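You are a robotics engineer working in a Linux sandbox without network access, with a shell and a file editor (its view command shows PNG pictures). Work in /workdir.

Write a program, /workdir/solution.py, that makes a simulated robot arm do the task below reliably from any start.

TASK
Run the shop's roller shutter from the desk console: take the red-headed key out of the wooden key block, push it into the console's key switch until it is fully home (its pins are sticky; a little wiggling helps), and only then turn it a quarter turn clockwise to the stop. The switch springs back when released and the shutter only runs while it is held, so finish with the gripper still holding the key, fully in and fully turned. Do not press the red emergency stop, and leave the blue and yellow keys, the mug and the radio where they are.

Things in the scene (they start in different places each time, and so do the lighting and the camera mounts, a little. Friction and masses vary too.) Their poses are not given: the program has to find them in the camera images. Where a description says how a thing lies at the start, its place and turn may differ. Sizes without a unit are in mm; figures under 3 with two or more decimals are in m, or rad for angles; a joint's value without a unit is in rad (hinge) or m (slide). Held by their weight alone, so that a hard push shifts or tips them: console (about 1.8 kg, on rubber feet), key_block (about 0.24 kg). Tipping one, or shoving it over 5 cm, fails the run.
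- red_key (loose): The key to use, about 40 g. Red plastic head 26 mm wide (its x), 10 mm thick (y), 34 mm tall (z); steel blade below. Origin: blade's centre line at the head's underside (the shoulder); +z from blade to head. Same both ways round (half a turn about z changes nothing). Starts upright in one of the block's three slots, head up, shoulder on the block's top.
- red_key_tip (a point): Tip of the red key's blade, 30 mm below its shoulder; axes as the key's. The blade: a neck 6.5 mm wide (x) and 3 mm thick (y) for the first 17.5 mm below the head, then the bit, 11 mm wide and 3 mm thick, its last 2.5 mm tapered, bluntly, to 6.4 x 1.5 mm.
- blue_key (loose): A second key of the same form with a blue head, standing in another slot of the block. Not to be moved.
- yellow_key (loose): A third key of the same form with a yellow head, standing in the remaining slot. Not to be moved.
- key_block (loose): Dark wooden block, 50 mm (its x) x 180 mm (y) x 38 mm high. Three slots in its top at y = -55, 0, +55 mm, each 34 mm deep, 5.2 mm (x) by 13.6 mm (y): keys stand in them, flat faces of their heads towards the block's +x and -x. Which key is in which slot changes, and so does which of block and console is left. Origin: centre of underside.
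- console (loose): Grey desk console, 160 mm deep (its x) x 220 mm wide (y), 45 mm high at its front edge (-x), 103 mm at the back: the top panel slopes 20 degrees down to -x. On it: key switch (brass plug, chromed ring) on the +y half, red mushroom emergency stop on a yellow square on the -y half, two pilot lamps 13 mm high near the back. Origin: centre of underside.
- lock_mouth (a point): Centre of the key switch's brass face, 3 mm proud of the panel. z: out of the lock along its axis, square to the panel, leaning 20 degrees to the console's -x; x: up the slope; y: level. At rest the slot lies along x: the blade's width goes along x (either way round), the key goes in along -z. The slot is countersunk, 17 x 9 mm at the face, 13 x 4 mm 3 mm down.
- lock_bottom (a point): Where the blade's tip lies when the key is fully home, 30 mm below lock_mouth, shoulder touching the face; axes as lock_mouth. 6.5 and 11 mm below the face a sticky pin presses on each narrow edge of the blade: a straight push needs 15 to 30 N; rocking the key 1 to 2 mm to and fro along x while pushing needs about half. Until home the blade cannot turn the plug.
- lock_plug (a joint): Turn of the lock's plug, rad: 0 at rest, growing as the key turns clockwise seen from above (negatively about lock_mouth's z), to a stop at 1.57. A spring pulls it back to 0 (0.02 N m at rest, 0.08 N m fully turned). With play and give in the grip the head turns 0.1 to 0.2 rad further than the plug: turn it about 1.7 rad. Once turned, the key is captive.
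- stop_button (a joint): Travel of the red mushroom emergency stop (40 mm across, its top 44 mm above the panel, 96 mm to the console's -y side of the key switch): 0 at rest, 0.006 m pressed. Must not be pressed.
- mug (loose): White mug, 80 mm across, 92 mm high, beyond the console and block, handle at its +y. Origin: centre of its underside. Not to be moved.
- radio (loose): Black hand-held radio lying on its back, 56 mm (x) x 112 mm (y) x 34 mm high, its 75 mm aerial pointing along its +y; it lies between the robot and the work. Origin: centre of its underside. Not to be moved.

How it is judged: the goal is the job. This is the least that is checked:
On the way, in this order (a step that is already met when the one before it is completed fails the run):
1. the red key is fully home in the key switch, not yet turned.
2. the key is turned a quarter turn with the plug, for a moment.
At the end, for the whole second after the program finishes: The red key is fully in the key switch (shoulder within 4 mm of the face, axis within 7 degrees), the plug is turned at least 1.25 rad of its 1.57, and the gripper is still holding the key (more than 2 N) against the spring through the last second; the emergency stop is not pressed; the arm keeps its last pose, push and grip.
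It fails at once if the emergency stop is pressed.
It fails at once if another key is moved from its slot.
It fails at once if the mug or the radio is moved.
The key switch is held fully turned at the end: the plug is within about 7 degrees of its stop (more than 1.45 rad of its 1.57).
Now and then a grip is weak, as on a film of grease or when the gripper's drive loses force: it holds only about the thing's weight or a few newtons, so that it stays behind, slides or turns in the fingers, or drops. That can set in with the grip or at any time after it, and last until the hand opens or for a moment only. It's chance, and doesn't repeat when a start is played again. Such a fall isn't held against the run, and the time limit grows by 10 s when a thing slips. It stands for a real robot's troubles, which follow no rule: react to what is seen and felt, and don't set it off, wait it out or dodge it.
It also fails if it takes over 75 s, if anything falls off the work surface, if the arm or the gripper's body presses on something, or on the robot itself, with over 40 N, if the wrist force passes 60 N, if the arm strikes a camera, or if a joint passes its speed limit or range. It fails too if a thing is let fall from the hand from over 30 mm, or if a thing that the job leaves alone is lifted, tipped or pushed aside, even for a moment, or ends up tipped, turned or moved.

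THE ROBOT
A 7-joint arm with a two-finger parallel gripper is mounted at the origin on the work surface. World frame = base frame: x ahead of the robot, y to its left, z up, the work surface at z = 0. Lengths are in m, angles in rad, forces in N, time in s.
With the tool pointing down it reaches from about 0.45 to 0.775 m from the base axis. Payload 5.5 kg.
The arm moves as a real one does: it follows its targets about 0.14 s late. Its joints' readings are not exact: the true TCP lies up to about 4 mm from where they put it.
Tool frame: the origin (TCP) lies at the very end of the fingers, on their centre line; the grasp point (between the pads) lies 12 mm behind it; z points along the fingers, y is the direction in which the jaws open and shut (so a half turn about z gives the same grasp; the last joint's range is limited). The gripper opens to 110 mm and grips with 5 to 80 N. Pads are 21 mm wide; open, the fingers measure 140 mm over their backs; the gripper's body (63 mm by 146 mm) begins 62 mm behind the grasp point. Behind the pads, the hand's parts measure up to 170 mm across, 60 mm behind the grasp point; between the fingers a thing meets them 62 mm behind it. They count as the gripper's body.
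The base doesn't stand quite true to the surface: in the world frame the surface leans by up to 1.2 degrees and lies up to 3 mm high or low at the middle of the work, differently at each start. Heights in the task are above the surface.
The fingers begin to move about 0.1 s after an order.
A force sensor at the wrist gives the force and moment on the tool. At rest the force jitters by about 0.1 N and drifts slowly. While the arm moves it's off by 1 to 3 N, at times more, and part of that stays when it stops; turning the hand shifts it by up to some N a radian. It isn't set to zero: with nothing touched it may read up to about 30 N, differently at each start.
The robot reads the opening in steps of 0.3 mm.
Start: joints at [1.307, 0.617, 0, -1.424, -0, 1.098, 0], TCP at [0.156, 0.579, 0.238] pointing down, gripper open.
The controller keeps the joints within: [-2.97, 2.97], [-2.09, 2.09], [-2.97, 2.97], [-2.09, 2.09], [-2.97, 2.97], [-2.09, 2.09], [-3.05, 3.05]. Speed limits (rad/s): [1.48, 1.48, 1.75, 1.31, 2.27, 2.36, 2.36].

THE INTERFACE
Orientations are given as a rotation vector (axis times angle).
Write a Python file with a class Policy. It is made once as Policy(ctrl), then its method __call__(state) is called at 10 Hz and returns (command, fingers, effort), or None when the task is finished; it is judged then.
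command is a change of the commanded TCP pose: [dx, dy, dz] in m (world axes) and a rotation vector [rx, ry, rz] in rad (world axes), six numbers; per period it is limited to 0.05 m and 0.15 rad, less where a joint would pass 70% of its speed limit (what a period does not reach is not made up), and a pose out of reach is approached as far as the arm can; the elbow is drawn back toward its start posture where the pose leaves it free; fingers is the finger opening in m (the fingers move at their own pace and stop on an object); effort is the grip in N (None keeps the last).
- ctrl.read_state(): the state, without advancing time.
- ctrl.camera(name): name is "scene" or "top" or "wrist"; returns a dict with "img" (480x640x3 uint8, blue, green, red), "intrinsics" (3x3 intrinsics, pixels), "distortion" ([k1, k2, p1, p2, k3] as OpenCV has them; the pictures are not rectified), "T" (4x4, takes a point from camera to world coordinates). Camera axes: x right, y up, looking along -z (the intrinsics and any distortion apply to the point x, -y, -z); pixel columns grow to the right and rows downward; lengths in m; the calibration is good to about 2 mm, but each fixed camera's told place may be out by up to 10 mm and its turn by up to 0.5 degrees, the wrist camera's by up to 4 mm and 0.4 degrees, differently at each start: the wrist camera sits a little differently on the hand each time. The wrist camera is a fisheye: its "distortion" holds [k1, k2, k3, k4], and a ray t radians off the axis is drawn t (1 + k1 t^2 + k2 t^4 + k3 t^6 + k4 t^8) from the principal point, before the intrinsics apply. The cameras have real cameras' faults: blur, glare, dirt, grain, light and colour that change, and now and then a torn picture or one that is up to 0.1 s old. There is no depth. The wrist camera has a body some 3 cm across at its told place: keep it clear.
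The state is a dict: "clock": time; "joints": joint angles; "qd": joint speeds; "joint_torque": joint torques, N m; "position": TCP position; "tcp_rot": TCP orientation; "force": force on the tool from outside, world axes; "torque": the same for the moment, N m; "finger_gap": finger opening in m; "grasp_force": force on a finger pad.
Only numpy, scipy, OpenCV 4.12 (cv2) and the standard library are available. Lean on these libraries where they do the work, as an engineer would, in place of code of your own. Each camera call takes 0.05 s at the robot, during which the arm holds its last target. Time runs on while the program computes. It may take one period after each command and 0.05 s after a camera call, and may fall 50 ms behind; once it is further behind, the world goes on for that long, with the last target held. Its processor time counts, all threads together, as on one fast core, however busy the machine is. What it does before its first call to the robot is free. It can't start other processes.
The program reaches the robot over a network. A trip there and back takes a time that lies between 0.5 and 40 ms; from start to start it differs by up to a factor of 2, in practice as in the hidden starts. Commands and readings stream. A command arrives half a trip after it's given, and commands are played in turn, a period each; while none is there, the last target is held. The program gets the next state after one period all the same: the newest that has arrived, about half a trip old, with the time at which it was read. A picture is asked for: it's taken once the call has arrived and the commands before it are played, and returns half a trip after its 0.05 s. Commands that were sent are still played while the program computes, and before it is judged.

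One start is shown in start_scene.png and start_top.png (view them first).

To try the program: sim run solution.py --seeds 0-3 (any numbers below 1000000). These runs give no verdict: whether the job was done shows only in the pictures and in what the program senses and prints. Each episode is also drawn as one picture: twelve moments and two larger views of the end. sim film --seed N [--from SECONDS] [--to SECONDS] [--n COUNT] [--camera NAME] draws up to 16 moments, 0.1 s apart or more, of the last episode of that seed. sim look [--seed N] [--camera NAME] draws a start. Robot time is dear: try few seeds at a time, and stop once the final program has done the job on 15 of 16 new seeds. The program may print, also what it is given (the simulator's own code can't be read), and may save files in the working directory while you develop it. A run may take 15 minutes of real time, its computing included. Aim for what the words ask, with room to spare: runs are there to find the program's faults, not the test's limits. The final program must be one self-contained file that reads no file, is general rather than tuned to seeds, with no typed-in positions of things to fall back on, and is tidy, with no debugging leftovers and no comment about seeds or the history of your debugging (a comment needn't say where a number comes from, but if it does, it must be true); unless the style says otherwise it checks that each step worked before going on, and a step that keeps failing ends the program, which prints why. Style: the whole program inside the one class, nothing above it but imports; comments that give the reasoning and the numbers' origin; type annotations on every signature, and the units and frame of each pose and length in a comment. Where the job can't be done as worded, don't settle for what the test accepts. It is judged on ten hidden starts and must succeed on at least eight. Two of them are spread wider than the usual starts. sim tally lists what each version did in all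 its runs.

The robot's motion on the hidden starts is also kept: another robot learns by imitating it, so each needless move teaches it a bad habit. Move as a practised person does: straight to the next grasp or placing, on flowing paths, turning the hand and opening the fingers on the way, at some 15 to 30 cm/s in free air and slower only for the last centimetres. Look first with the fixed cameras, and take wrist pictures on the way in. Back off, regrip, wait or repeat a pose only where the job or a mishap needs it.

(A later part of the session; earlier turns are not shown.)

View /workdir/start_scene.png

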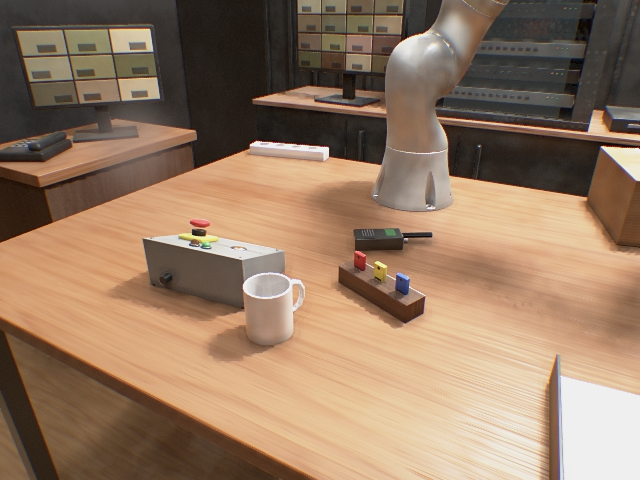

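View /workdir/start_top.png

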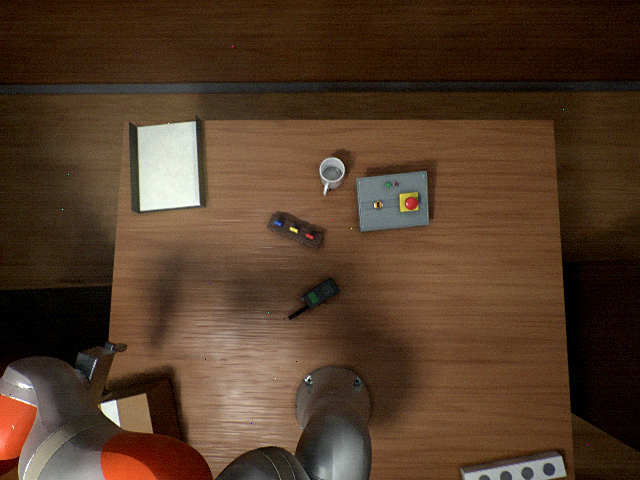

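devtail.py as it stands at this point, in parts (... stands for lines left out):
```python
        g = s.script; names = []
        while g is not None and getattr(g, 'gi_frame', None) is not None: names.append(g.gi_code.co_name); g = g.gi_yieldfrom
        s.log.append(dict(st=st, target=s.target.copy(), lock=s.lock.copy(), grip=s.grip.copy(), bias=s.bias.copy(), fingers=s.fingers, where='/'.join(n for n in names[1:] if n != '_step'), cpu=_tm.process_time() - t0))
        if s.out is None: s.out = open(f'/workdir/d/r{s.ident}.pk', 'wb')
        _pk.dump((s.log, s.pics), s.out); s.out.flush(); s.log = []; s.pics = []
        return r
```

```bash
cd /workdir && cp solution.py draft2.py && cat > solution.py <<'EOF'
import itertools
from typing import Any, Callable, Generator, Optional, Sequence

import cv2
import numpy as np
from scipy.interpolate import BSpline
from scipy.ndimage import gaussian_filter1d
from scipy.spatial.transform import Rotation


class Policy:
    """Take the red key from its block, push it home in the key switch, turn it and hold it.

    The fixed cameras find block and console to about a centimetre. The slot leaves half a
    millimetre round the blade, so the last stretch to each is guided by fitting its edges in
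    wrist pictures, and the push and the turn by the wrist force. The job is written as nested
    generators that yield one command a period; _job is the place to start reading.

    Lengths are in m, angles in rad, forces in N, moments in N m. A pose is a 4x4 matrix that
    takes a thing's own coordinates to the world's, unless a comment names another frame.
    The frames are the task's: "hand" is the tool frame, "key" has its origin at the shoulder,
    "lock" is lock_mouth. A "change" is a shift and a rotation vector, both in world axes.
    """

    class Failure(Exception):
        """A step that keeps failing; ends the program."""

    Command = tuple[np.ndarray, float, float]  # change of the hand, finger opening (m), grip (N)
    Steps = Generator[Command, None, Any]
    View = dict[str, Any]  # what ctrl.camera returns, and what is derived from it
    Box = tuple[Sequence[float], Sequence[float]]  # lowest and highest corner, m
    Mark = tuple[str, np.ndarray, float]  # colour, place (m, the thing's frame), weight

    # From the task's description.
    PERIOD = 0.1  # s
    SLOPE = np.radians(20)  # of the console's panel
    BLADE = 0.030  # m, shoulder to tip
    BIT = 0.0225  # m, shoulder to the middle of the bit's parallel part
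    SLOTS = (-0.055, 0.0, 0.055)  # m, block frame, y
    BLOCK_TOP = 0.038  # m, block frame, z
    JOINT_SPEED = np.array([1.48, 1.48, 1.75, 1.31, 2.27, 2.36, 2.36])  # rad/s

    # The arm has an LBR iiwa 14's links (0.36, 0.42, 0.40 m); they reproduce its readings.
    SHOULDER = np.array([0.0, 0.0, 0.36])  # m, world frame
    WRIST = np.array([0.0, 0.0, -0.2835])  # m, hand frame
    REACH = (0.414, 0.805)  # m, shoulder to wrist: the elbow meets its limit at 0.412, is straight at 0.82
    SENSOR = np.array([0.0, 0.0, -0.2025])  # m, hand frame; estimated from moment over force in contact

    GRIP_HEIGHT = 0.026  # m, key frame, z of the grasp point: high, so that a key can slide up 12 mm
    OPENING = 0.040  # m; with 14.6 mm fingers, 7 mm clear of this head's edges and of the next key's
    EFFORT = 17.0  # N; the key slides at about twice this: above the pins' 30 N, below the wrist's 60 N
    TURN_EFFORT = 35.0  # N; firm against the spring and the stop
    TURN = 1.78  # rad of the hand; the stop is felt at about 1.72, play and give included
    INSERTING = ((0.045, 0.0), (0.0, 0.0))  # the key's height (m, lock frame) and turn (rad) on the way in
    TURNING = ((0.0, 0.0), (0.0, 0.6), (0.0, 1.2), (0.0, TURN))  # the same during the turn
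    SPEED = 0.28  # m/s in free air
    ACCEL = 0.6  # m/s^2
    LEVER = 0.154  # m of path that a radian of the hand's turn counts for
    GOOD_FIT = 0.4  # share of a model's edge points found within a pixel; true fits give 0.6 to 0.85

    def __init__(self, ctrl: Any) -> None:
        cv2.setNumThreads(1)
        self.ctrl = ctrl
        self.state = ctrl.read_state()
        self.target = self._hand()  # commanded pose of the hand
        self.fingers = self.OPENING  # m, commanded
        self.effort = self.EFFORT  # N, commanded
        self.speed = 0.0  # m/s along the present path
        self.side = 0.0  # rad: 0 with the pads on the head's flats, pi/2 on its edges
        self.angle = 0.0  # rad, commanded clockwise turn of the key
        self.bias = np.zeros(6)  # N and N m, world axes: the sensor's reading with nothing touched
        self.told_mount = np.eye(4)  # wrist camera's pose in the hand frame, as told
        self.mount = np.eye(4)  # the same, corrected
        self.hand_views: list[Policy.View] = []
        self.block = np.eye(4)  # pose of the key block
        self.order: tuple[str, ...] = ()  # the keys' colours, slot by slot
        self.lock = np.eye(4)  # pose of lock_mouth
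        self.grip = np.eye(4)  # pose of the hand in the key frame
        self.script = self._job()

    def __call__(self, state: dict[str, Any]) -> Optional[Command]:
        self.state = state
        try:
            return next(self.script, None)
        except self.Failure as why:
            print(f"Stopped: {why}")
            return None

    # ------------------------------------------------------------------ geometry

    @staticmethod
    def _pose(shift: Sequence[float] = (0, 0, 0), turn: Sequence[float] = (0, 0, 0)) -> np.ndarray:
        """The pose with this origin (m) and rotation vector (rad), both in its parent frame."""
        pose = np.eye(4)
        pose[:3, :3] = cv2.Rodrigues(np.array(turn, float))[0]
        pose[:3, 3] = shift
        return pose

    @staticmethod
    def _apply(pose: np.ndarray, points: Any) -> np.ndarray:
        """Points (m) taken from the pose's own frame to its parent frame."""
        return np.asarray(points) @ pose[:3, :3].T + pose[:3, 3]

    @staticmethod
    def _change(a: np.ndarray, b: np.ndarray) -> np.ndarray:
        """The change (m, rad, world axes) that leads from pose a to pose b."""
        return np.r_[b[:3, 3] - a[:3, 3], Rotation.from_matrix(b[:3, :3] @ a[:3, :3].T).as_rotvec()]

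    def _moved(self, pose: np.ndarray, change: np.ndarray) -> np.ndarray:
        """The pose after a change (m, rad, world axes), turned about its own origin."""
        moved = self._pose(turn=change[3:]) @ pose
        moved[:3, 3] = pose[:3, 3] + change[:3]
        return moved

    def _hand(self) -> np.ndarray:
        """The hand's measured pose."""
        return self._pose(self.state["position"], self.state["tcp_rot"])

    def _grasp(self, lean: float, side: float = 0.0) -> np.ndarray:
        """The hand's pose in the key frame, turned by side about the key and leaning about the jaws' axis.

        The lean is towards the wrist camera. The TCP lies 12 mm past the grasp point.
        """
        return (self._pose((0, 0, self.GRIP_HEIGHT), (0, 0, side)) @ self._pose(turn=(0, lean, 0))
                @ np.diag([-1.0, 1, -1, 1]) @ self._pose((0, 0, 0.012)))

    def _lean(self) -> float:
        """The present grip's lean (rad), as _grasp takes it."""
        back = -self.grip[:3, 2]
        return float(np.arctan2(back[0] * np.cos(self.side) + back[1] * np.sin(self.side), back[2]))

    def _lock_on_console(self) -> np.ndarray:
        """The lock's pose in the console frame.

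        The panel's centre is (45 + 103) / 2 mm high; the lock's offset along the panel was
        measured in wrist pictures.
        """
        return self._pose((0, 0, 0.074), (0, -self.SLOPE, 0)) @ self._pose((-0.005, 0.048, 0.003))

    def _key_in_block(self, way: int) -> np.ndarray:
        """The red key's pose in its slot; it is the same both ways round, so way may be 1 or -1."""
        slot = self.SLOTS[self.order.index("red")]
        return self.block @ self._pose((0, slot, self.BLOCK_TOP), (0, 0, way * np.pi / 2))

    def _key_in_lock(self, hand: np.ndarray) -> np.ndarray:
        """Where the held key's shoulder is (m, lock frame) with the hand at this pose; z is 0 at home."""
        return (np.linalg.inv(self.lock) @ hand @ np.linalg.inv(self.grip))[:3, 3]

    # ------------------------------------------------------------------ finding things by colour

    def _picture(self, name: str) -> View:
        """Take a picture. A wrist picture also gets the hand's pose, the opening (m) and a copy for edges."""
        view = dict(self.ctrl.camera(name))
        if name == "wrist":
            view["hand"] = view["T"] @ np.linalg.inv(self.told_mount)
            view["gap"] = self.state["finger_gap"]
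            # The square root lets edges in the shade count about as much as those in the light.
            view["smooth"] = cv2.GaussianBlur(np.sqrt(view["img"].astype(np.float32) + 8), (0, 0), 0.8)
        return view

    @staticmethod
    def _project(view: View, camera: np.ndarray, points: np.ndarray) -> np.ndarray:
        """Pixels of points (m), with the camera's pose given in the points' frame.

        Written out because it runs on whole grids, for which OpenCV's projectPoints would also
        build Jacobians. The lenses' small tangential terms are left out.
        """
        x, y, z = np.moveaxis((points - camera[:3, 3]) @ camera[:3, :3] * [1, -1, -1], -1, 0)
        k, matrix = view["distortion"], view["intrinsics"]
        radius = np.hypot(x, y) + 1e-12
        if len(k) == 4:
            angle = np.arctan2(radius, z)
            scale = angle * np.polyval([*k[::-1], 1], angle ** 2) / radius
        else:
            scale = np.polyval([k[4], k[1], k[0], 1], (radius / z) ** 2) / z
        return np.stack([x * scale * matrix[0, 0] + matrix[0, 2], y * scale * matrix[1, 1] + matrix[1, 2]], -1)

    @staticmethod
    def _colours(image: np.ndarray) -> dict[str, np.ndarray]:
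        """Maps of how red, yellow, blue and grey each pixel is, relative to its brightness.

        The wooden table is orange, which counts against both red and yellow, and beside it the
        grey console looks blue. The top-hat keeps only small patches, so tinted light drops out.
        """
        b, g, r = cv2.split(cv2.GaussianBlur(cv2.medianBlur(image, 3).astype(np.float32), (0, 0), 1.0))
        level = np.maximum(np.maximum(r, g), b) + 50
        maps = {"red": (r - g - 1.5 * np.maximum(g - b, 0)) / level,
                "yellow": (g - b - 1.5 * np.abs(r - g)) / level,
                "blue": (b - 0.5 * np.maximum(r, g) - 0.5 * r) / level}
        spots = {name: cv2.morphologyEx(np.maximum(value, 0), cv2.MORPH_TOPHAT, np.ones((71, 71), np.uint8))
                 for name, value in maps.items()}
        return {**spots, "grey": maps["blue"]}

    def _search(self, views: list[View], guesses: list[tuple[float, list[Mark]]], centre: np.ndarray,
                half: Sequence[float], cell: float) -> tuple[np.ndarray, int, float]:
        """Slide each guess (a yaw and its marks) over the table; return the best pose, guess and score.

        The grid covers centre +- half in steps of cell (m, world frame). The colour maps are
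        resampled once for each mark height, so that a guess is only a sum of shifted slices.
        """
        nx, ny = (round(h / cell) for h in half)
        rim = round(max(np.hypot(*p[:2]) for _, p, _ in guesses[0][1]) / cell) + 1
        x, y = np.meshgrid(centre[0] + cell * np.arange(-nx - rim, nx + rim + 1),
                           centre[1] + cell * np.arange(-ny - rim, ny + rim + 1), indexing="ij")
        layers: dict[tuple[str, float], np.ndarray] = {}
        best = (np.eye(4), 0, -np.inf)
        for index, (yaw, marks) in enumerate(guesses):
            cos, sin = np.cos(yaw), np.sin(yaw)
            score = np.zeros((2 * nx + 1, 2 * ny + 1), np.float32)
            for colour, (px, py, pz), weight in marks:
                layer = (colour, round(pz / (2 * cell)) * 2 * cell)
                if layer not in layers:
                    plane = np.dstack([x, y, np.full_like(x, centre[2] + layer[1])])
                    layers[layer] = sum(
                        cv2.remap(v["colours"][colour], self._project(v, v["T"], plane).astype(np.float32),
                                  None, cv2.INTER_LINEAR) for v in views if colour in v["colours"])
                i, j = rim + round((cos * px - sin * py) / cell), rim + round((sin * px + cos * py) / cell)
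                score += weight * layers[layer][i:i + 2 * nx + 1, j:j + 2 * ny + 1]
            _, peak, _, (j, i) = cv2.minMaxLoc(score)
            if peak > best[2]:
                best = (self._pose((x[i + rim, 0], y[0, j + rim], centre[2]), (0, 0, yaw)), index, peak)
        return best

    def _search_block(self, views: list[View], yaws: np.ndarray, centre: np.ndarray,
                      half: Sequence[float], cell: float) -> float:
        """Find the block and the keys' order as three coloured heads in a row; lengths as in _search."""
        orders = list(itertools.permutations(("red", "yellow", "blue")))
        # m, block frame: the heads reach from 38 to 72 mm, and their upper part shows best.
        guesses = [(yaw, [(colour, np.array([0, y, 0.064]), 1.0) for colour, y in zip(order, self.SLOTS)])
                   for yaw in yaws for order in orders]
        self.block, index, score = self._search(views, guesses, centre, half, cell)
        self.order = orders[index % len(orders)]
        return score

    def _search_console(self, views: list[View], yaws: np.ndarray, centre: np.ndarray,
                        half: Sequence[float], cell: float) -> float:
        """Find the lock from the mushroom, its yellow square and the panel's rim; lengths as in _search."""
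        # m, lock frame. Grey is wanted 6 mm inside the 170 x 220 mm panel, and not 6 mm outside.
        marks = [("red", (0.01 * a, -0.096 + 0.01 * b, 0.038), 0.25) for a in (-1, 1) for b in (-1, 1)]
        marks += [("yellow", (0.024 * a, -0.096 + 0.024 * b, 0.004), 0.25) for a in (-1, 1) for b in (-1, 1)]
        for sign, along, (out, weight) in itertools.product((-1, 1), (-0.8, -0.4, 0.4, 0.8),
                                                            ((-0.006, 0.15), (0.006, -0.15))):
            marks += [("grey", (0.005 + sign * (0.085 + out), -0.048 + along * 0.11, -0.003), weight),
                      ("grey", (0.005 + along * 0.085, -0.048 + sign * (0.11 + out), -0.003), weight)]
        lock = self._lock_on_console()
        marks = [(colour, self._apply(lock, point), weight) for colour, point, weight in marks]
        console, _, score = self._search(views, [(yaw, marks) for yaw in yaws], centre, half, cell)
        self.lock = console @ lock
        return score

    # ------------------------------------------------------------------ fitting edges
    # An edge model has a row for each sample: its place (m) and its direction, in the thing's frame.

    @staticmethod
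    def _line(a: Sequence[float], b: Sequence[float], count: int) -> np.ndarray:
        """Samples of the edge from a to b (m), kept off its ends, where corners mislead."""
        span = np.subtract(b, a)
        return np.c_[a + np.outer((np.arange(count) + 0.7) / (count + 0.4), span),
                     np.tile(span / np.linalg.norm(span), (count, 1))]

    @staticmethod
    def _circle(centre: Sequence[float], radius: float) -> np.ndarray:
        """Samples of a circle (m) square to z."""
        a = np.linspace(0, 2 * np.pi, 24, endpoint=False)
        return np.c_[centre + radius * np.c_[np.cos(a), np.sin(a), 0 * a], -np.sin(a), np.cos(a), 0 * a]

    def _rectangle(self, x: Sequence[float], y: Sequence[float], z: float, count: int) -> np.ndarray:
        """Samples of a rectangle that spans x and y at height z (m)."""
        corners = [(x[0], y[0], z), (x[1], y[0], z), (x[1], y[1], z), (x[0], y[1], z)]
        return np.vstack([self._line(corners[i - 1], corners[i], count) for i in range(4)])

    def _outline(self, box: Box, eye: np.ndarray, count: int) -> np.ndarray:
        """A box's silhouette from the eye (m, same frame), and its edges between two faces in good view."""
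        facing = np.array([box[0] - eye, eye - box[1]]) / np.linalg.norm(eye - np.mean(box, 0))
        edges = []
        for axis, s, t in itertools.product(range(3), (0, 1), (0, 1)):
            i, j = (axis + 1) % 3, (axis + 2) % 3
            if facing[s, i] * facing[t, j] < 0 or min(facing[s, i], facing[t, j]) > 0.25:
                a, b = np.array(box)
                a[i] = b[i] = box[s][i]
                a[j] = b[j] = box[t][j]
                edges.append(self._line(a, b, count // 3 if axis == 2 else count))
        return np.vstack(edges)

    @staticmethod
    def _hidden(eye: np.ndarray, points: np.ndarray, boxes: list[Box]) -> np.ndarray:
        """Which points lie behind one of the boxes, seen from the eye (m, all in one frame)."""
        cuts = (np.array(boxes)[:, :, None] - eye) / (points - eye + 1e-12)
        return (cuts.min(1).max(2).clip(min=0) < cuts.max(1).min(2).clip(max=0.99)).any(0)

    def _unhidden(self, view: View, pose: np.ndarray, edges: np.ndarray, margin: float) -> np.ndarray:
        """The edges of a thing at this pose that clear the hand by margin (m) in a wrist picture."""
        # m, hand frame: the body and the two fingers, as in _hand_edges.
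        near, far, wide = view["gap"] / 2 - margin, view["gap"] / 2 + 0.015 + margin, 0.0105 + margin
        boxes = [((-0.025 - margin / 2, -0.074, -0.135), (0.03, 0.074, -0.077)),
                 ((-wide, near, -0.08), (wide, far, margin)), ((-wide, -far, -0.08), (wide, -near, margin))]
        points = self._apply(np.linalg.inv(view["hand"]) @ pose, edges[:, :3])
        return edges[~self._hidden(self.mount[:3, 3], points, boxes)]

    def _edge_offsets(self, view: View, camera: np.ndarray, edges: np.ndarray,
                      window: float) -> tuple[np.ndarray, np.ndarray, np.ndarray]:
        """Look across each sample for the strongest step within about window pixels.

        The camera's pose is in the edges' frame. Returns how each sample moves across its edge
        (pixels per m and per rad of the thing), the step's offset (pixels) and its weight.
        """
        pixels = self._project(view, camera, edges[:, :3])
        along = self._project(view, camera, edges[:, :3] + 1e-4 * edges[:, 3:]) - pixels
        along /= np.linalg.norm(along, axis=1, keepdims=True)
        normal = along[:, ::-1] * [1, -1]
        steps = 0.5 * np.arange(-int(4 * window) - 2, int(4 * window) + 3)
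        scan = pixels[:, None] + steps[:, None] * normal[:, None]
        profile = sum(cv2.remap(view["smooth"], (scan + k * along[:, None]).astype(np.float32), None,
                                cv2.INTER_LINEAR, borderMode=cv2.BORDER_REPLICATE) for k in (-1.5, 0, 1.5)) / 3
        slope = np.linalg.norm(profile[:, 2:] - profile[:, :-2], axis=2)
        before, here, after, steps = slope[:, :-2], slope[:, 1:-1], slope[:, 2:], steps[2:-2]
        merit = (here >= np.maximum(before, after)) * here * np.exp(-0.5 * (steps / window) ** 2)
        pick = (np.arange(len(edges)), merit.argmax(1))
        # A parabola through the peak places it between samples; steps as faint as grain weigh little.
        a, b, c = before[pick], here[pick], after[pick]
        offset = steps[pick[1]] + 0.25 * np.clip((a - c) / (a - 2 * b + c - 1e-9), -1, 1)
        inside = (np.abs(pixels - [320, 240]) < [315, 235]).all(1)
        weight = inside * (merit[pick] > 0) * b ** 2 / (b ** 2 + 0.4 ** 2)
        motion = np.stack([((self._project(view, camera, edges[:, :3] + 1e-5 * axis) - pixels) * normal).sum(1)
                           for axis in np.eye(3)], 1) / 1e-5
        return np.c_[motion, np.cross(edges[:, :3], motion)], offset, weight

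    def _fit(self, sights: list[tuple[View, np.ndarray, np.ndarray]], guess: np.ndarray,
             spread: Sequence[float], windows: Sequence[float]) -> tuple[np.ndarray, float]:
        """Refine a pose on the edges in some pictures; return it and the share of samples that agree.

        A sight is a picture, the camera's pose (same parent frame as guess) and an edge model.
        spread is the guess's uncertainty (m and rad, its own axes). The edges are sought anew in
        each, ever narrower, window; Cauchy weights discount shadows, grain of wood and dirt.
        """
        prior, change = np.array(spread) ** -2.0, np.zeros(6)
        for window in windows:
            back = np.linalg.inv(guess @ self._pose(change[:3], change[3:]))
            rows = [self._edge_offsets(view, back @ camera, edges, window) for view, camera, edges in sights]
            jacobian, offset, weight = (np.concatenate(column) for column in zip(*rows))
            miss = offset
            for scale in (1.0, 0.4, 0.4, 0.4):
                weighted = jacobian.T * weight / (1 + (miss / (scale * window)) ** 2) / 2
                step = np.linalg.solve(weighted @ jacobian + np.diag(prior), weighted @ offset - prior * change)
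                miss = offset - jacobian @ step
            change += step
        return guess @ self._pose(change[:3], change[3:]), float(np.mean(weight * (np.abs(miss) < 1)))

    # ------------------------------------------------------------------ wrist camera

    def _hand_edges(self, gap: float) -> np.ndarray:
        """The body's and the fingers' edges at this opening (m, hand frame), measured in wrist pictures."""
        edges = [self._line((-0.0244, -0.0708, -0.0772), (-0.0244, 0.0708, -0.0772), 30)]
        for s in (-1, 1):
            pad, back = s * gap / 2, s * (gap / 2 + 0.0146)
            edges += [self._line((-0.0244, s * 0.0708, -0.0772), (-0.0244, s * 0.0711, -0.0972), 8),
                      self._line((-0.0102, pad, 0), (-0.0102, back, 0), 10),
                      self._line((-0.0102, back, 0), (-0.0102, back, -0.045), 12),
                      self._line((-0.0106, pad, 0), (0.0106, pad, 0), 8),
                      self._line((0.0106, pad, 0), (0.0106, pad, -0.025), 6)]
        return np.vstack(edges)

    def _calibrate(self, view: View) -> None:
        """Correct the camera's told mount, up to 4 mm and 0.4 degrees out, on the hand that it sees."""
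        self.hand_views.append(view)
        back = np.linalg.inv(self.told_mount)
        sights = []
        for seen in self.hand_views:
            edges = self._hand_edges(seen["gap"])
            in_camera = np.c_[self._apply(back, edges[:, :3]), edges[:, 3:] @ back[:3, :3].T]
            sights.append((seen, np.eye(4), in_camera))
        error, _ = self._fit(sights, np.eye(4), [0.002] * 3 + [0.0035] * 3, (10, 7, 5, 3, 2, 1.5))
        self.mount = self.told_mount @ np.linalg.inv(error)

    def _see_block(self, first: bool) -> bool:
        """Refine the block's pose in a wrist picture; first means that there is no fix to build on."""
        view = self._picture("wrist")
        if len(self.hand_views) < 2:
            self._calibrate(view)
        view["T"] = view["hand"] @ self.mount
        view["colours"] = self._colours(view["img"])

        # The block's parallel edges are easily mistaken for each other, so the heads' colours place
        # it first: colour is wanted just inside each head's outline and not just outside. The
        # outline runs along the foot of a face that is turned to the eye, else along its top.
        eye = self._apply(np.linalg.inv(self.block), view["T"][:3, 3])  # m, block frame, as the marks
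        faces = [(sign * np.eye(3)[axis], half) for axis, half in ((0, 0.005), (1, 0.013)) for sign in (-1, 1)]
        marks = []
        for (colour, y), (outward, half) in itertools.product(zip(self.order, self.SLOTS), faces):
            middle = np.array([0, y, 0.039 if outward @ (eye - [0, y, 0]) > half else 0.071])
            marks += [(colour, middle + (half - 0.003) * outward, 1.0),
                      (colour, middle + (half + 0.004) * outward, -1.0)]
        yaws = np.arctan2(self.block[1, 0], self.block[0, 0]) + np.linspace(-0.12, 0.12, 13)
        centre = self.block[:3, 3] * [1, 1, not first]
        guess, _, _ = self._search([view], [(yaw, marks) for yaw in yaws], centre, (0.03, 0.03), 0.0015)

        # m, block frame; the heads are drawn a little small for their rounded edges.
        eye = self._apply(np.linalg.inv(guess), view["T"][:3, 3])
        heads = [((-0.0048, y - 0.0127, 0.0383), (0.0048, y + 0.0127, 0.0717)) for y in self.SLOTS]
        edges = np.vstack([self._outline(((-0.025, -0.09, 0), (0.025, 0.09, self.BLOCK_TOP)), eye, 24)]
                          + [self._outline(head, eye, 8) for head in heads])
        edges = self._unhidden(view, guess, edges[~self._hidden(eye, edges[:, :3], heads)], 0.003)
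        block, quality = self._fit([(view, view["T"], edges)], guess, [0.005] * 3 + [0.008, 0.008, 0.05],
                                   (5, 4, 3, 2, 1.5))
        if quality < self.GOOD_FIT or abs(block[2, 3]) > 0.015:
            return False
        self.block = block
        top = self._apply(self._key_in_block(1), [(x, 0, 0.034) for x in (-0.006, 0, 0.006)])
        u, v = self._project(view, view["T"], top).round().astype(int).T
        return bool(view["colours"]["red"][v.clip(0, 479), u.clip(0, 639)].mean() > 0.08)

    def _see_lock(self, first: bool) -> bool:
        """Refine the lock's pose, and the key's in the hand, in a wrist picture; first as in _see_block."""
        view = self._picture("wrist")
        view["T"] = view["hand"] @ self.mount
        # Gripped weakly on its flats, the key may swing back to the plumb line, 20 degrees at most.
        self._see_slide(view, (0.0,) if self.side else np.arange(0, 0.37, 0.04))
        yaw = np.arctan2(-self.lock[0, 1], self.lock[1, 1])
        if first:
            view["colours"] = self._colours(view["img"])
            centre = (self.lock @ np.linalg.inv(self._lock_on_console()))[:3, 3]
            self._search_console([view], yaw + np.linspace(-0.12, 0.12, 9), centre, (0.03, 0.03), 0.002)
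            yaw = np.arctan2(-self.lock[0, 1], self.lock[1, 1])

        # m, lock frame, measured in wrist pictures: the panel, the yellow square and the brass face,
        # less what the mushroom hides of them, and the mushroom's rim.
        eye = self._apply(np.linalg.inv(self.lock), view["T"][:3, 3])
        edges = np.vstack([self._rectangle((-0.0802, 0.0902), (-0.158, 0.062), -0.003, 30),
                           self._rectangle((-0.0292, 0.0292), (-0.1252, -0.0668), 0.0046, 12),
                           self._circle((0, 0, 0), 0.0118)])
        edges = edges[~self._hidden(eye, edges[:, :3], [((-0.02, -0.116, 0.028), (0.02, -0.076, 0.04))])]
        edges = self._unhidden(view, self.lock, np.vstack([edges, self._circle((0, -0.096, 0.0342), 0.02)]), 0.006)
        level = self._pose(self.lock[:3, 3], (0, 0, yaw)) @ self._pose(turn=(0, -self.SLOPE, 0))
        lock, quality = self._fit([(view, view["T"], edges)], level, [0.008] * 3 + [0.01, 0.01, 0.05],
                                  (10, 7, 5, 3, 2, 1.5))
        if quality < self.GOOD_FIT:
            return False
        self.lock = lock
        return True

    def _match_key(self, view: View, keys: np.ndarray, odds: Any = 1.0) -> bool:
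        """Set the grip from the one of keys (poses in the hand frame) that fits the red between the fingers.

        The jaws hold the key in the hand's x-z plane, so one fan of rays in that plane shows at
        which angles the head begins and ends.
        """
        # m, hand frame. The fan is as wide as the face on view allows, where it passes the fingertips.
        eye = self.mount[:3, 3]
        angles = np.radians(np.arange(0, 48, 0.1))
        across = np.linspace(-0.009, 0.009, 19) if self.side else np.linspace(-0.002, 0.003, 9)
        fan = np.stack(np.broadcast_arrays(eye[0] + 0.145 * np.sin(angles), across[:, None],
                                           eye[2] + 0.145 * np.cos(angles)), -1)
        b, g, r = cv2.remap(view["img"], self._project(view, self.mount, fan).astype(np.float32), None,
                            cv2.INTER_LINEAR).mean(0).T
        rise = gaussian_filter1d(np.maximum(r - g - 1.5 * np.maximum(g - b, 0), 0) / (r + 12), 3, order=1)
        # m, key frame: the centres of the head's corners, whose radius looks like 2.5 mm in pictures.
        corners = np.array(list(itertools.product((-0.0105, 0.0105), (-0.0025, 0.0025), (0.0025, 0.0315), (1,))))
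        x, _, z = np.moveaxis((keys @ corners.T)[:, :3] - eye[:, None], 1, 0)
        seen, rounding = np.arctan2(x, z), 0.0025 / np.hypot(x, z)
        # The hand's body cuts off the view of the far end; in an edge grip the red mushroom may
        # stand behind that end, so it counts for less.
        far = np.minimum((seen + rounding).max(1), np.arctan2(-0.0244 - eye[0], -0.0772 - eye[2]))
        score = odds * (np.interp((seen - rounding).min(1), angles, rise)
                        - (0.3 if self.side else 1.0) * np.interp(far, angles, rise))
        if score.max() < 0.008:  # a true end of the head gives 0.012 to 0.07
            return False
        self.grip = np.linalg.inv(keys[score.argmax()])
        return True

    def _see_slide(self, view: View, tilts: Sequence[float] = (0.0,)) -> bool:
        """Update the grip for a key that has slid along itself, or tilted (rad) about the jaws' axis."""
        slides = np.tile(np.eye(4), (161, 1, 1))
        slides[:, 2, 3] = np.linspace(-0.02, 0.02, 161)  # m, key frame
        pads = self._pose((0, 0, -0.012))  # the grasp point in the hand frame
        swings = np.array([pads @ self._pose(turn=(0, tilt, 0)) @ np.linalg.inv(pads) for tilt in tilts])
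        keys = (swings @ np.linalg.inv(self.grip))[:, None] @ slides
        # A tilt changes the head's apparent length only a little, so it needs twice the evidence.
        odds = np.outer([0.55 - 0.3 * tilt if tilt else 1.0 for tilt in tilts], 1 - 10 * np.abs(slides[:, 2, 3]))
        return self._match_key(view, keys.reshape(-1, 4, 4), odds.ravel())

    def _see_lean(self, height: float) -> bool:
        """Update the grip for a key let go in the lock with its shoulder at height (m, lock frame).

        The neck is 6.5 mm wide in a 13 mm slot, so the key topples down the slope about its bit,
        and rides up as the head's corner meets the face.
        """
        view = self._picture("wrist")
        lock = np.linalg.inv(view["hand"]) @ self.lock  # in the hand frame
        keys = [lock @ self._pose((0, 0, max(height, 0.016 * abs(lean)) - self.BIT), (0, -lean, 0))
                @ self._pose((0, 0, self.BIT)) for lean in np.arange(-0.04, 0.42, 0.01)]
        return self._match_key(view, np.array(keys))

    # ------------------------------------------------------------------ motion

    def _joint_share(self, change: np.ndarray) -> float:
        """The largest share of a joint's speed limit that this change would take in one period."""
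        frame, columns = np.eye(4), []
        axes = np.array([(0, 0, 1), (0, 1, 0), (0, 0, 1), (0, -1, 0), (0, 0, 1), (0, 1, 0), (0, 0, 1)], float)
        for angle, link, axis in zip(self.state["joints"], (0, 0.36, 0, 0.42, 0, 0.4, 0), axes):
            frame = frame @ self._pose((0, 0, link), angle * axis)
            spin = frame[:3, :3] @ axis
            columns.append(np.r_[np.cross(spin, self.state["position"] - frame[:3, 3]), spin])
        rates = np.linalg.lstsq(np.transpose(columns), change, rcond=None)[0] / self.PERIOD
        return float(np.max(np.abs(rates) / self.JOINT_SPEED))

    def _step(self, goal: np.ndarray) -> Steps:
        """Command one period's move towards a pose of the hand.

        The controller silently drops what is out of reach, over 70% of a joint's speed or over
        0.15 rad. Staying inside these limits keeps self.target equal to its target.
        """
        wrist = self._apply(goal, self.WRIST) - self.SHOULDER
        radius = np.hypot(*wrist[:2])
        allowed = np.clip(radius, *np.sqrt(np.maximum(np.square(self.REACH) - wrist[2] ** 2, 0)))
        change = self._change(self.target, goal)
        change[:2] += wrist[:2] * (allowed / radius - 1)
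        change /= max(1.0, self._joint_share(change) / 0.58, np.linalg.norm(change[3:]) / 0.14)
        self.target = self._moved(self.target, change)
        yield change, self.fingers, self.effort

    def _hold(self, periods: int) -> Steps:
        """Keep the target while the arm or the fingers catch up."""
        for _ in range(periods):
            yield from self._step(self.target)

    def _follow(self, path: list[np.ndarray], end_speed: float, slow_start: float = 0.0,
                check: Optional[Callable[[], bool]] = None) -> Steps:
        """Run through poses of the hand, ending at end_speed (m/s); return False as soon as check fails.

        The first slow_start metres are taken at 10 cm/s at most.
        """
        changes = np.array([self._change(a, b) for a, b in zip(path, path[1:])])
        lengths = np.hypot(np.linalg.norm(changes[:, :3], axis=1),
                           self.LEVER * np.linalg.norm(changes[:, 3:], axis=1)) + 1e-9
        marks = np.r_[0, np.cumsum(lengths)]
        done = 0.0
        while done < marks[-1] - 1e-6:
            i = np.searchsorted(marks, done, "right") - 1
            share = self._joint_share(changes[i] / lengths[i] * self.PERIOD)  # at 1 m/s
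            left = max(marks[-1] - done - self.speed * self.PERIOD / 2, 0.0)
            braking = np.sqrt(max(end_speed, 0.02) ** 2 + 1.4 * self.ACCEL * left)
            self.speed = min(self.speed + self.ACCEL * self.PERIOD, 0.1 if done < slow_start else self.SPEED,
                             braking, 0.55 / share)
            done = min(done + self.speed * self.PERIOD, marks[-1])
            i = min(np.searchsorted(marks, done, "right") - 1, len(lengths) - 1)
            yield from self._step(self._moved(path[i], changes[i] * (done - marks[i]) / lengths[i]))
            if check is not None and not check():
                self.speed = 0.0
                return False
        self.speed = end_speed
        return True

    def _curve(self, via: list[np.ndarray], goal: np.ndarray, straight: float = 0.0) -> list[np.ndarray]:
        """Poses of the hand on a spline from the target to goal that rounds the corners via (m, world frame).

        The hand turns on the way, after the first straight metres. Its turn is counted from the
        arm's swing about the base, so that the last joint takes the short way.
        """
        corners = np.array([self.target[:3, 3], *via, goal[:3, 3]])
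        degree = min(2, len(corners) - 1)
        knots = np.r_[[0] * degree, np.linspace(0, 1, len(corners) - degree + 1), [1] * degree]
        points = BSpline(knots, corners, degree)(np.linspace(0, 1, 60))
        run = np.r_[0, np.cumsum(np.linalg.norm(np.diff(points, axis=0), axis=1))]
        share = np.clip((run - straight) / max(0.93 * run[-1] - straight, 1e-6), 0, 1)
        bearings = np.arctan2(corners[:, 1], corners[:, 0])
        swing = np.array([0, 0, 0, 0, 0, bearings[-1] - bearings[0]])
        turn = self._change(self.target, self._moved(goal, -swing))[3:]
        return [self._moved(self._moved(self.target, np.r_[point - corners[0], s * turn]), s * swing)
                for point, s in zip(points, (1 - np.cos(np.pi * share)) / 2)]

    def _close_in(self, goal: Callable[[], np.ndarray], axis: np.ndarray, see: Callable[[bool], bool],
                  gate: float, end_speed: float, what: str, check: Optional[Callable[[], bool]] = None) -> Steps:
        """Come down an axis (world frame) to the hand pose that goal gives, while see refines it.

        A picture may be torn or stale, so the last gate metres are only entered once two in a row
        agree. Ends at end_speed (m/s); returns False as soon as check fails.
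        """
        agreed, last = False, None
        level = self.target[:3, 3] @ axis  # m, commanded place along the axis
        self.speed = 0.0
        for tick in range(50):
            if check is not None and not check():
                return False
            if not agreed and tick % 3 == 0:
                good = see(last is None)
                if good and last is not None:
                    shift = self._change(last, goal())[:3]
                    agreed = np.linalg.norm(np.cross(shift, axis)) < 0.0012 and abs(shift @ axis) < 0.003
                last = goal() if good else None
            height = level - goal()[:3, 3] @ axis
            change = self._change(self.target, goal())
            change[:3] -= (change[:3] @ axis) * axis
            aside = np.linalg.norm(change[:3])
            if agreed and height < 1e-4 and aside < 3e-4:
                astray = self._change(self._hand(), self.target)
                if np.linalg.norm(np.cross(astray[:3], axis)) < 0.0015 and np.linalg.norm(astray[3:]) < 0.02:
                    return True
                # The arm is not where it was sent: let it settle, and count from where it is.
                yield from self._hold(4)
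                self.target = self._hand()
                continue
            left = max(height - (0.0 if agreed and aside < 0.003 else gate), 0.0)
            level -= min(left, self.PERIOD * min(np.sqrt(end_speed ** 2 + 0.3 * left), 0.09))
            change *= min(0.7, 0.008 / max(aside, 1e-9))
            change[:3] += (level - self.target[:3, 3] @ axis) * axis
            yield from self._step(self._moved(self.target, change))
        raise self.Failure(f"no steady view of {what}, or it is out of reach")

    # ------------------------------------------------------------------ touch and grip

    def _wrench(self) -> np.ndarray:
        """The sensor's raw force and moment (N, N m, world axes)."""
        return np.r_[self.state["force"], self.state["torque"]]

    def _felt(self) -> tuple[np.ndarray, float]:
        """The force on the key (N, lock frame) and the moment against a clockwise turn (N m)."""
        force, moment = np.split(self._wrench() - self.bias, 2)
        lever = self._apply(self._hand(), self.SENSOR) - self.lock[:3, 3]
        return force @ self.lock[:3, :3], float((moment + np.cross(lever, force)) @ self.lock[:3, 2])

    def _width(self) -> float:
        """The head's size between the pads (m)."""
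        return 0.026 if self.side else 0.010

    def _holding(self) -> bool:
        """Whether the head still keeps the fingers apart."""
        return self.state["finger_gap"] > self._width() - 0.003

    def _firm(self) -> bool:
        """Whether the pads lie square on the head and press on it."""
        return abs(self.state["finger_gap"] - self._width()) < 0.002 and self.state["grasp_force"] > 8

    def _open(self, opening: float) -> Steps:
        """Open the fingers to opening (m)."""
        self.fingers = opening
        for _ in range(8):
            yield from self._hold(1)
            if self.state["finger_gap"] > opening - 0.002:
                return

    def _close(self) -> Steps:
        """Close on the head, and again if the grip is poor; return whether it is firm."""
        for _ in range(3):
            self.fingers = 0.0
            for _ in range(8):
                yield from self._hold(1)
                if self._firm():
                    return True
            if not self._holding():
                return False
            yield from self._open(self._width() + 0.008)
        return False

    # ------------------------------------------------------------------ planning

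    def _survey(self) -> None:
        """Correct the wrist camera's mount, and find block and console with the fixed cameras."""
        wrist = self._picture("wrist")
        self.told_mount = self.mount = np.linalg.inv(self._hand()) @ wrist["T"]
        self._calibrate(wrist)
        # Centre, half sizes and step (m, world frame) of a grid over the table in front of the robot.
        area = (np.array([0.58, 0.0, 0.0]), (0.24, 0.48), 0.004)
        for _ in range(4):
            top, scene = self._picture("top"), self._picture("scene")
            top["colours"] = self._colours(top["img"])
            # The scene camera only confirms; its patches are widened for the two cameras' errors.
            scene["colours"] = {name: cv2.dilate(value, np.ones((9, 9), np.uint8))
                                for name, value in self._colours(scene["img"]).items() if name != "grey"}
            if min(self._search_block([top, scene], np.radians(np.arange(-68, 69, 4)), *area),
                   self._search_console([top, scene], np.radians(np.arange(-45, 46, 3)), *area)) > 0.6:
                return
        raise self.Failure("the fixed cameras do not show the key block and the console")

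    def _room(self, hand: np.ndarray) -> float:
        """How far (m) this pose of the hand lies inside the arm's reach."""
        distance = np.linalg.norm(self._apply(hand, self.WRIST) - self.SHOULDER)
        return min(distance - self.REACH[0], self.REACH[1] - distance)

    def _lock_room(self, grip: np.ndarray, stops: Sequence[tuple[float, float]]) -> float:
        """The least room (m) with this grip (hand in the key frame) over INSERTING or TURNING."""
        return min(self._room(self.lock @ self._pose((0, 0, height), (0, 0, -turn)) @ grip) for height, turn in stops)

    def _plan(self) -> tuple[float, float, int]:
        """Choose the lean and side (rad) and the way round to take the key.

        The lock's axis leans towards the robot, so a hand in line with it folds the elbow past
        its limit unless the console is far away. Leaning the hand on the key makes room. First
        choice is the least lean that does the whole job, on the flats, else on the edges; failing
        that, one that gets the key home, to be changed there. Up to 30 degrees the wrist camera
        stays above the mug. 12 mm of room cover the fixed cameras' error.
        """
        leans, whole = np.radians(np.arange(0, 31, 2.5)), self.INSERTING + self.TURNING
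        options = [(lean, 0.0, way, whole) for lean in leans for way in (1, -1)]
        options += [(lean, np.pi / 2, -1, whole) for lean in leans]
        options += [(lean, 0.0, way, self.INSERTING) for lean in leans for way in (1, -1)]
        rooms = [min(self._lock_room(self._grasp(lean, side), stops),
                     self._room(self._key_in_block(way) @ self._grasp(lean, side)), 0.012)
                 for lean, side, way, stops in options]
        return options[np.argmax(rooms)][:3]

    def _turning_grasp(self) -> tuple[float, float]:
        """The least lean, and its side (rad), that leaves 6 mm of room for the turn, or else the most room."""
        options = [(np.radians(lean), side) for lean in np.arange(0, 56, 2.5)
                   for side in (self.side, np.pi / 2 - self.side) if side or lean <= 50]
        rooms = [min(self._lock_room(self._grasp(*option), self.TURNING), 0.006) for option in options]
        if max(rooms) <= 0:
            raise self.Failure("the key switch is too near the robot's base for the arm to turn the key")
        return options[np.argmax(rooms)]

    # ------------------------------------------------------------------ the job

    def _fetch(self, lean: float, side: float, way: int) -> Steps:
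        """Swing over the block, come down on the red key and grip it; return whether it is held."""
        up = np.array([0.0, 0.0, 1.0])
        self.fingers, self.effort = self.OPENING, self.EFFORT
        self.side, self.grip = side, self._grasp(lean, side)

        def grasp() -> np.ndarray:
            return self._key_in_block(way) @ self.grip

        # m, world frame. From 9 cm above the grasp the wrist camera sees the whole block. The way
        # there bends round the base, at a height that clears the console by 10 cm.
        above = self._moved(grasp(), np.r_[0.09 * up, 0, 0, 0])
        a, b = self.target[:3, 3], above[:3, 3]
        via = []
        if np.linalg.norm((a - b)[:2]) > 0.06:
            middle = (a + b) / 2
            middle[:2] *= (np.hypot(*a[:2]) + np.hypot(*b[:2])) / 2 / np.hypot(*middle[:2])
            middle[2] = 0.22
            via = [middle, b + 0.06 * up]
        yield from self._follow(self._curve(via, above), 0.09)
        # 3 cm above the grasp the fingertips are still over the heads.
        yield from self._close_in(grasp, up, self._see_block, 0.03, 0.02, "the red key in its slot")
        return (yield from self._close())

    def _mouth(self) -> np.ndarray:
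        """The hand's pose with the key's tip 4 mm before the lock's face."""
        return self.lock @ self._pose((0, 0, self.BLADE + 0.004)) @ self.grip

    def _carry(self) -> Steps:
        """Draw the key straight up and arc over on to the lock's axis; return whether it is still held."""
        up, axis = np.array([0.0, 0.0, 1.0]), self.lock[:3, 2]
        # m, world frame. The tip arrives 6 cm out, over the mushroom's 44 mm and the other heads.
        above = self._moved(self._mouth(), np.r_[0.056 * axis, 0, 0, 0])
        a, top = self.target[:3, 3], above[:3, 3] + 0.04 * axis
        path = self._curve([a + 0.03 * up, a + 0.08 * up, np.r_[a[:2], top[2]], top], above, 0.06)
        return (yield from self._follow(path, 0.08, 0.025, self._holding))

    def _push(self) -> Steps:
        """Push the key down the lock's axis; return "home", "slid" (in the fingers), "stuck" or "lost".

        The arm gives only 1 mm to 30 to 55 N and trails its target, so the last 1.5 mm are taken
        at 3.5 mm/s. A key that slides in a weak grip feels just like one that goes in, so a
        picture checks its place in the hand once past the pins and again near the bottom.
        """
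        at = self._key_in_lock(self.target)  # m, lock frame, as are all heights here
        stalled, look_at = 0, min(0.014, at[2] - 0.005)
        for tick in range(120):
            force, _ = self._felt()
            height = self._key_in_lock(self._hand())[2]
            if not self._holding():
                return "lost"
            if height < 0.0035 and force[2] > 5 and at[2] > height - 0.0015:
                return "home"
            if stalled > 20:
                break
            # The stroke is spent when the fingertips near the face, or the key should long be home.
            fingertips = self._apply(np.linalg.inv(self.lock) @ self.target, [(-0.0105, 0, 0), (0.0105, 0, 0)])
            spent = fingertips[:, 2].min() < 0.002 or at[2] < -0.005
            if height < look_at or spent:
                yield from self._hold(2 if spent else 0)
                self._see_slide(self._picture("wrist"))
                at, height = self._key_in_lock(self.target), self._key_in_lock(self._hand())[2]
                if spent:
                    return "home" if height < 0.002 else "slid"
                if height > 0.012 and self._apply(self.grip, (0, 0, -0.012))[2] < self.GRIP_HEIGHT - 0.012:
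                    return "slid"
                look_at = height - 0.007 if height > 0.008 else -np.inf
            stalled = stalled + 1 if force[2] > 12 else 0
            # Yield sideways to the countersink and the slot; slow down under load and stop at 26 N.
            at[:2] += np.clip(force[:2] * 2e-5, -3e-4, 3e-4)
            pace = np.clip(at[2] - 0.0015, 0.00035, 0.0016)
            at[2] -= pace * np.clip(1 - force[2] / 26, -0.2, 1) * (0.3 if force[2] > 8 else 1)
            # Rock 1 mm each way along x, but only while the pins resist.
            rock = 0.001 * np.sin(np.pi / 2 * tick) if force[2] > 8 and 0.008 < height < 0.026 else 0.0
            yield from self._step(self.lock @ self._pose(at + [rock, 0, 0]) @ self.grip)
        return "stuck"

    def _regrip(self, lean: float, side: float) -> Steps:
        """Take a new grip (rad) on the key in the lock, and set it upright; return whether it is held."""
        height = max(self._key_in_lock(self._hand())[2], 0.0)  # m, lock frame
        self.effort = self.EFFORT
        if height > 0.012:
            # So little of the blade is in that the key could fall out: only let go for a moment.
            self.fingers = self._width() + 0.006
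            yield from self._hold(1)
            if not (yield from self._close()):
                return False
            if self.side:
                self._see_slide(self._picture("wrist"))
            else:
                self._see_lean(height)
        else:
            # Jaws that pass the head's edges open wide enough for a toppled key.
            key = self.lock @ self._pose((0, 0, height))
            yield from self._open(0.07 if side or self.side else 0.018)
            old = np.array([self._lean(), self.side])
            offset = self._change(key @ self._grasp(*old), self.target)
            path = [self._moved(key @ self._grasp(*(old + s * ([lean, side] - old))), (1 - s) * offset)
                    for s in np.linspace(0, 1, 20)]
            self.side, self.grip = side, self._grasp(lean, side)
            yield from self._follow(path, 0.0)
            yield from self._hold(2)
            if not side and self._see_lean(height):
                # Follow the toppled key, with more lean if the reach asks for it.
                key = self.target @ np.linalg.inv(self.grip)
                grips = [self._grasp(lean + extra) for extra in np.arange(0, 0.4, 0.04)]
                self.grip = grips[np.argmax([min(self._room(key @ grip), 0.001) for grip in grips])]
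                yield from self._follow([self.target, key @ self.grip], 0.0)
                yield from self._hold(1)
            self.bias = self._wrench()
            if not (yield from self._close()):
                return False
        # Pads on the edges right the key as they close; on the flats the hand swings it about its bit.
        if not self.side:
            leaning = np.linalg.inv(self.lock) @ self.target @ np.linalg.inv(self.grip)  # key in the lock frame
            upright = self._pose((0, 0, self._apply(leaning, (0, 0, -self.BIT))[2] + self.BIT + 0.0005))
            yield from self._follow([self.target, self.lock @ upright @ self.grip], 0.0, 1.0)
        return True

    def _twist(self, goal: float, torques: list[float]) -> Steps:
        """Turn the key to goal (rad), noting the moments felt; return False if the grip gives on the way."""
        at = self._key_in_lock(self.target)  # m, lock frame
        pace = 0.0  # rad a period
        while self.angle != goal:
            force, torque = self._felt()
            left = goal - self.angle
            if left > 0 and not self._firm():
                return False
            torques.append(torque)
            # Until the push has eased, the light grip stays as a fuse for the wrist.
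            if force[2] < 12:
                self.effort = self.TURN_EFFORT
            # Let the plug centre the hand, and keep 4 N on the shoulder.
            at += np.clip((force - [0, 0, 4]) * [1.5e-5, 1.5e-5, 6e-6], -2e-4, 2e-4)
            pace = min(pace + 0.03, 0.11, 0.02 + 0.35 * abs(left))
            while True:
                # A step that _step had to shorten would leave the arc, so shorten it here.
                angle = goal if abs(left) <= pace else self.angle + np.sign(left) * pace
                pose = self.lock @ self._pose(at, (0, 0, -angle)) @ self.grip
                if self._joint_share(self._change(self.target, pose)) < 0.55 or pace < 0.01:
                    break
                pace *= 0.8
            self.angle = angle
            yield from self._step(pose)
        return True

    def _turn(self) -> Steps:
        """Turn the key to the stop and return True, or ease it back to rest and return False.

        The sensor's moment drifts as the hand turns, so the stop is known by a rise over the last
        few readings: it gives 0.06 N m or more, the spring over the same angle 0.01.
        """
        torques: list[float] = []
        for extra in (0.0, 0.06, 0.12):
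            if not (yield from self._twist(self.TURN + extra, torques)):
                break
            held = []
            for _ in range(4):
                yield from self._hold(1)
                held.append(self._felt()[1])
            if self._firm() and np.mean(held[1:]) > min(torques[-6:]) + 0.035:
                return True
        yield from self._twist(0.0, [])
        yield from self._hold(2)
        return False

    def _work_lock(self) -> Steps:
        """Get the key home and turned; return False if it leaves the hand."""
        outcome = "outside"
        for _ in range(8):
            if outcome == "stuck":
                # Draw back until the tip is 4 cm out, for a new look.
                back = (0.07 - self._key_in_lock(self.target)[2]) * self.lock[:3, 2]
                yield from self._follow([self.target, self._moved(self.target, np.r_[back, 0, 0, 0])], 0.0, 0.05)
                yield from self._hold(2)
            if outcome in ("outside", "stuck"):
                if not (yield from self._close_in(self._mouth, self.lock[:3, 2], self._see_lock, 0.008, 0.015,
                                                  "the key switch", self._holding)):
                    return False
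                self.bias = self._wrench()
            outcome = yield from self._push()
            if outcome == "lost":
                return False
            if outcome == "stuck" and self._key_in_lock(self._hand())[2] > 0.008:
                continue
            grasp = (self._lean(), self.side)
            if outcome == "home":
                if self._lock_room(self.grip, self.TURNING) > 0 and self._firm() and (yield from self._turn()):
                    return True
                grasp = self._turning_grasp()
            if not (yield from self._regrip(*grasp)):
                return False
            outcome = "inside"
        raise self.Failure("the key will not go home and turn to the stop")

    def _job(self) -> Steps:
        """The whole task. It ends with the key held at the stop: the arm keeps its last pose and grip."""
        self._survey()
        lean, side, way = self._plan()
        for _ in range(4):
            if ((yield from self._fetch(lean, side, way)) and (yield from self._carry())
                    and (yield from self._work_lock())):
                return
            # A key lost with the hand still within 5 cm of over its slot has most likely stayed in it.
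            if np.linalg.norm(self._change(self._hand(), self._key_in_block(way) @ self.grip)[:2]) > 0.05:
                raise self.Failure("the key has dropped from the hand")
        raise self.Failure("the key keeps slipping from the fingers")
EOF
cat > devtail.py <<'EOF'


import pickle as _pk, time as _tm
_Base = Policy; np.set_printoptions(precision=3,suppress=True)
class Policy(_Base):
    def __init__(s, ctrl):
        s.log = []; s.pics = []; s.ident = None; s.out=None; s.where=''
        super().__init__(ctrl)
    def _picture(s, name):
        v = super()._picture(name)
        if name == 'top' and s.ident is None: s.ident = int(v['T'][0, 3] * 1e5); print('id', s.ident)
        s.pics.append(dict(name=name, t=s.state['clock'], img=v['img'], T=v['T'].copy(), intrinsics=v['intrinsics'], distortion=v['distortion'], hand=v.get('hand'), gap=v.get('gap'), mount=s.mount.copy(), lock=s.lock.copy(), block=s.block.copy(), grip=s.grip.copy(), order=s.order))
        return v
    def _fit(s, sights, guess, spread, windows):
        r = super()._fit(sights, guess, spread, windows)
        s.pics[-1].setdefault('fits', []).append((sights[-1][1], sights[-1][2], guess, r))
        return r
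    def _plan(s):
        r = super()._plan(); print('plan %.1f %.0f %d'%(np.degrees(r[0]), np.degrees(r[1]), r[2]), s.block[:2,3], s.lock[:2,3]); return r
    def _tell(s, what, r):
        print('%.1f'%s.state['clock'], what, r, s._key_in_lock(s._hand())*1e3, s._apply(s.grip,(0,0,-.012))*1e3, 'lean %.1f'%np.degrees(s._lean()), s._felt()[0], 'g %.1f'%s.state['grasp_force'])
    def _push(s):
        r = yield from super()._push(); s._tell('push', r); return r
    def _regrip(s,*a):
        r = yield from super()._regrip(*a); s._tell('regrip', r); return r
    def _carry(s):
        r = yield from super()._carry()
        if not r: s._tell('carry', r)
        return r
    def _twist(s, g, t):
        s.tq=t; return (yield from super()._twist(g,t))
    def _turn(s):
        r = yield from super()._turn(); s._tell('turn %.2f rise %.3f'%(s.angle, s._felt()[1]-min(s.tq[-6:] or [0])), r); return r
    def __call__(s, st):
        t0 = _tm.process_time()
        r = super().__call__(st)
        g = s.script; names = []
        while g is not None and getattr(g, 'gi_frame', None) is not None:
            if g.gi_code.co_name not in names[-1:]: names.append(g.gi_code.co_name)
            g = g.gi_yieldfrom
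        s.where='/'.join(n for n in names[1:] if n != '_step')
        s.log.append(dict(st=st, target=s.target.copy(), lock=s.lock.copy(), grip=s.grip.copy(), bias=s.bias.copy(), fingers=s.fingers, where=s.where, cpu=_tm.process_time() - t0))
        if s.out is None: s.out = open(f'/workdir/d/r{s.ident}.pk', 'wb')
        _pk.dump((s.log, s.pics), s.out); s.out.flush(); s.log = []; s.pics = []
        return r
EOF
cat > inj1.py <<'EOF'

# fault: first grip lets go as the lift starts (key stays behind), then the first push is aimed 7 mm off the slot
_Dev = Policy
class Policy(_Dev):
    n=0; miss=True
    def _see_lock(s, first):
        r = super()._see_lock(first)
        if s.miss and r: s.lock = s.lock @ s._pose((0,0.007,0))
        return r
    def _push(s):
        r = yield from super()._push(); s.miss=False; return r
    def __call__(s, st):
        r = super().__call__(st)
        if r is not None and '_carry' in s.where and s.n < 5:
            s.n += 1
            return r[0], s._width()+0.003, r[2]
        return r
EOF
cat > inj2.py <<'EOF'

# fault: first push reports a slide at 17 mm; first turn loses its grip check half way
_Dev = Policy
class Policy(_Dev):
    a=True; b=True
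    def _push(s):
        g = super()._push()
        if not s.a: return (yield from g)
        s.a=False
        for c in g:
            yield c
            if s._key_in_lock(s.target)[2] < 0.016:
                yield from s._hold(3); s._tell('forced','slid'); return 'slid'
    def _firm(s):
        if s.b and s.angle > 0.8: s.b=False; return False
        return super()._firm()
EOF
cat solution.py devtail.py inj1.py > dev1.py; cat solution.py devtail.py inj2.py > dev2.py; sim run dev1.py --seeds 23 | grep -v drawn;  sim run dev2.py --seeds 24,19 | grep -v drawn
```

```text
seed 23: ran (23.15 s, 0.06 s of it while the program computed)
  peaks (forces smoothed over 0.04 s; joint_speed as a share of its limit): {'wrist_N': 37.25, 'joint_speed': 0.63}
  printed:
    id 39943
    plan 0.0 0 1 [ 0.628 -0.156] [0.499 0.228]
    6.3 carry False [ 225.743 -332.717  -32.647] [ 0.  0. 26.] lean -0.0 [-18.709   5.743   4.311] g 0.0
    14.8 push stuck [ 0.516 -0.131 26.024] [ 0.  0. 26.] lean 0.0 [ 0.331 -0.269 26.078] g 17.0
    19.4 push home [-0.031  0.077  0.121] [ 0.    0.   23.25] lean 0.0 [-0.388  0.3    5.115] g 17.0
    21.8 turn 1.78 rise 0.470 True [-0.071  0.588  0.157] [ 0.    0.   23.25] lean 0.0 [-0.374  0.998  2.629] g 35.0
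1 run
seed 24: ran (23.16 s, 0.06 s of it while the program computed)
  peaks (forces smoothed over 0.04 s; joint_speed as a share of its limit): {'wrist_N': 18.67, 'joint_speed': 0.52}
  printed:
    id 37915
    plan 17.5 0 1 [0.632 0.132] [ 0.45  -0.188]
    9.9 forced slid [ 0.109 -0.005 15.659] [-0.    0.   26.25] lean 17.5 [ 0.537 -0.365  2.898] g 17.0
    11.2 regrip True [-0.552  0.067 15.835] [19.549  0.044 22.077] lean 41.0 [-1.077  0.559  0.723] g 17.0
    13.6 push home [-0.663 -0.274 -1.294] [19.549  0.044 21.077] lean 41.0 [-1.676  0.036  7.727] g 17.0
    15.8 turn 0.00 rise -0.091 False [-0.922 -0.185 -1.242] [19.549  0.044 21.077] lean 41.0 [-0.251 -3.352  4.692] g 35.0
    18.8 regrip True [-0.603  0.021  5.151] [ 0.  0. 26.] lean 26.0 [-0.724 -0.71  -0.811] g 16.9
    19.4 push home [-0.061 -0.171  1.18 ] [ 0.  0. 26.] lean 26.0 [ 1.181 -0.885 10.17 ] g 17.0
    21.8 turn 1.78 rise 0.142 True [-0.063 -0.567  1.087] [ 0.  0. 26.] lean 26.0 [ 0.3   -0.415 -0.516] g 35.0
seed 19: ran (18.74 s)
  peaks (forces smoothed over 0.04 s; joint_speed as a share of its limit): {'wrist_N': 33.11, 'joint_speed': 0.54}
  printed:
    id 41129
    plan 12.5 90 -1 [0.636 0.22 ] [ 0.519 -0.024]
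    9.7 forced slid [-0.217 -0.14  15.692] [ 0.    0.   24.25] lean 12.5 [ 0.04  -0.436  1.63 ] g 17.0
    10.0 regrip True [-0.185 -0.092 15.641] [ 0.    0.   24.25] lean 12.5 [-0.212 -0.126  0.355] g 17.0
    11.4 push home [-0.147 -0.306  2.451] [ 0.    0.   22.75] lean 12.5 [-2.398  1.701 32.889] g 17.0
    13.6 turn 0.00 rise 0.081 False [-0.49  -0.37   2.361] [ 0.    0.   22.75] lean 12.5 [-0.534 -0.455  4.19 ] g 35.0
    14.8 regrip True [-0.022 -0.008  2.382] [ 0.  0. 26.] lean 7.5 [-0.635  0.029  0.005] g 17.0
    15.0 push home [ 0.011 -0.     2.013] [ 0.  0. 26.] lean 7.5 [-1.385  0.708 16.341] g 17.0
    17.4 turn 1.78 rise 0.216 True [-0.376  0.108  2.158] [ 0.  0. 26.] lean 7.5 [-1.175  0.414  3.364] g 35.0
2 run
```

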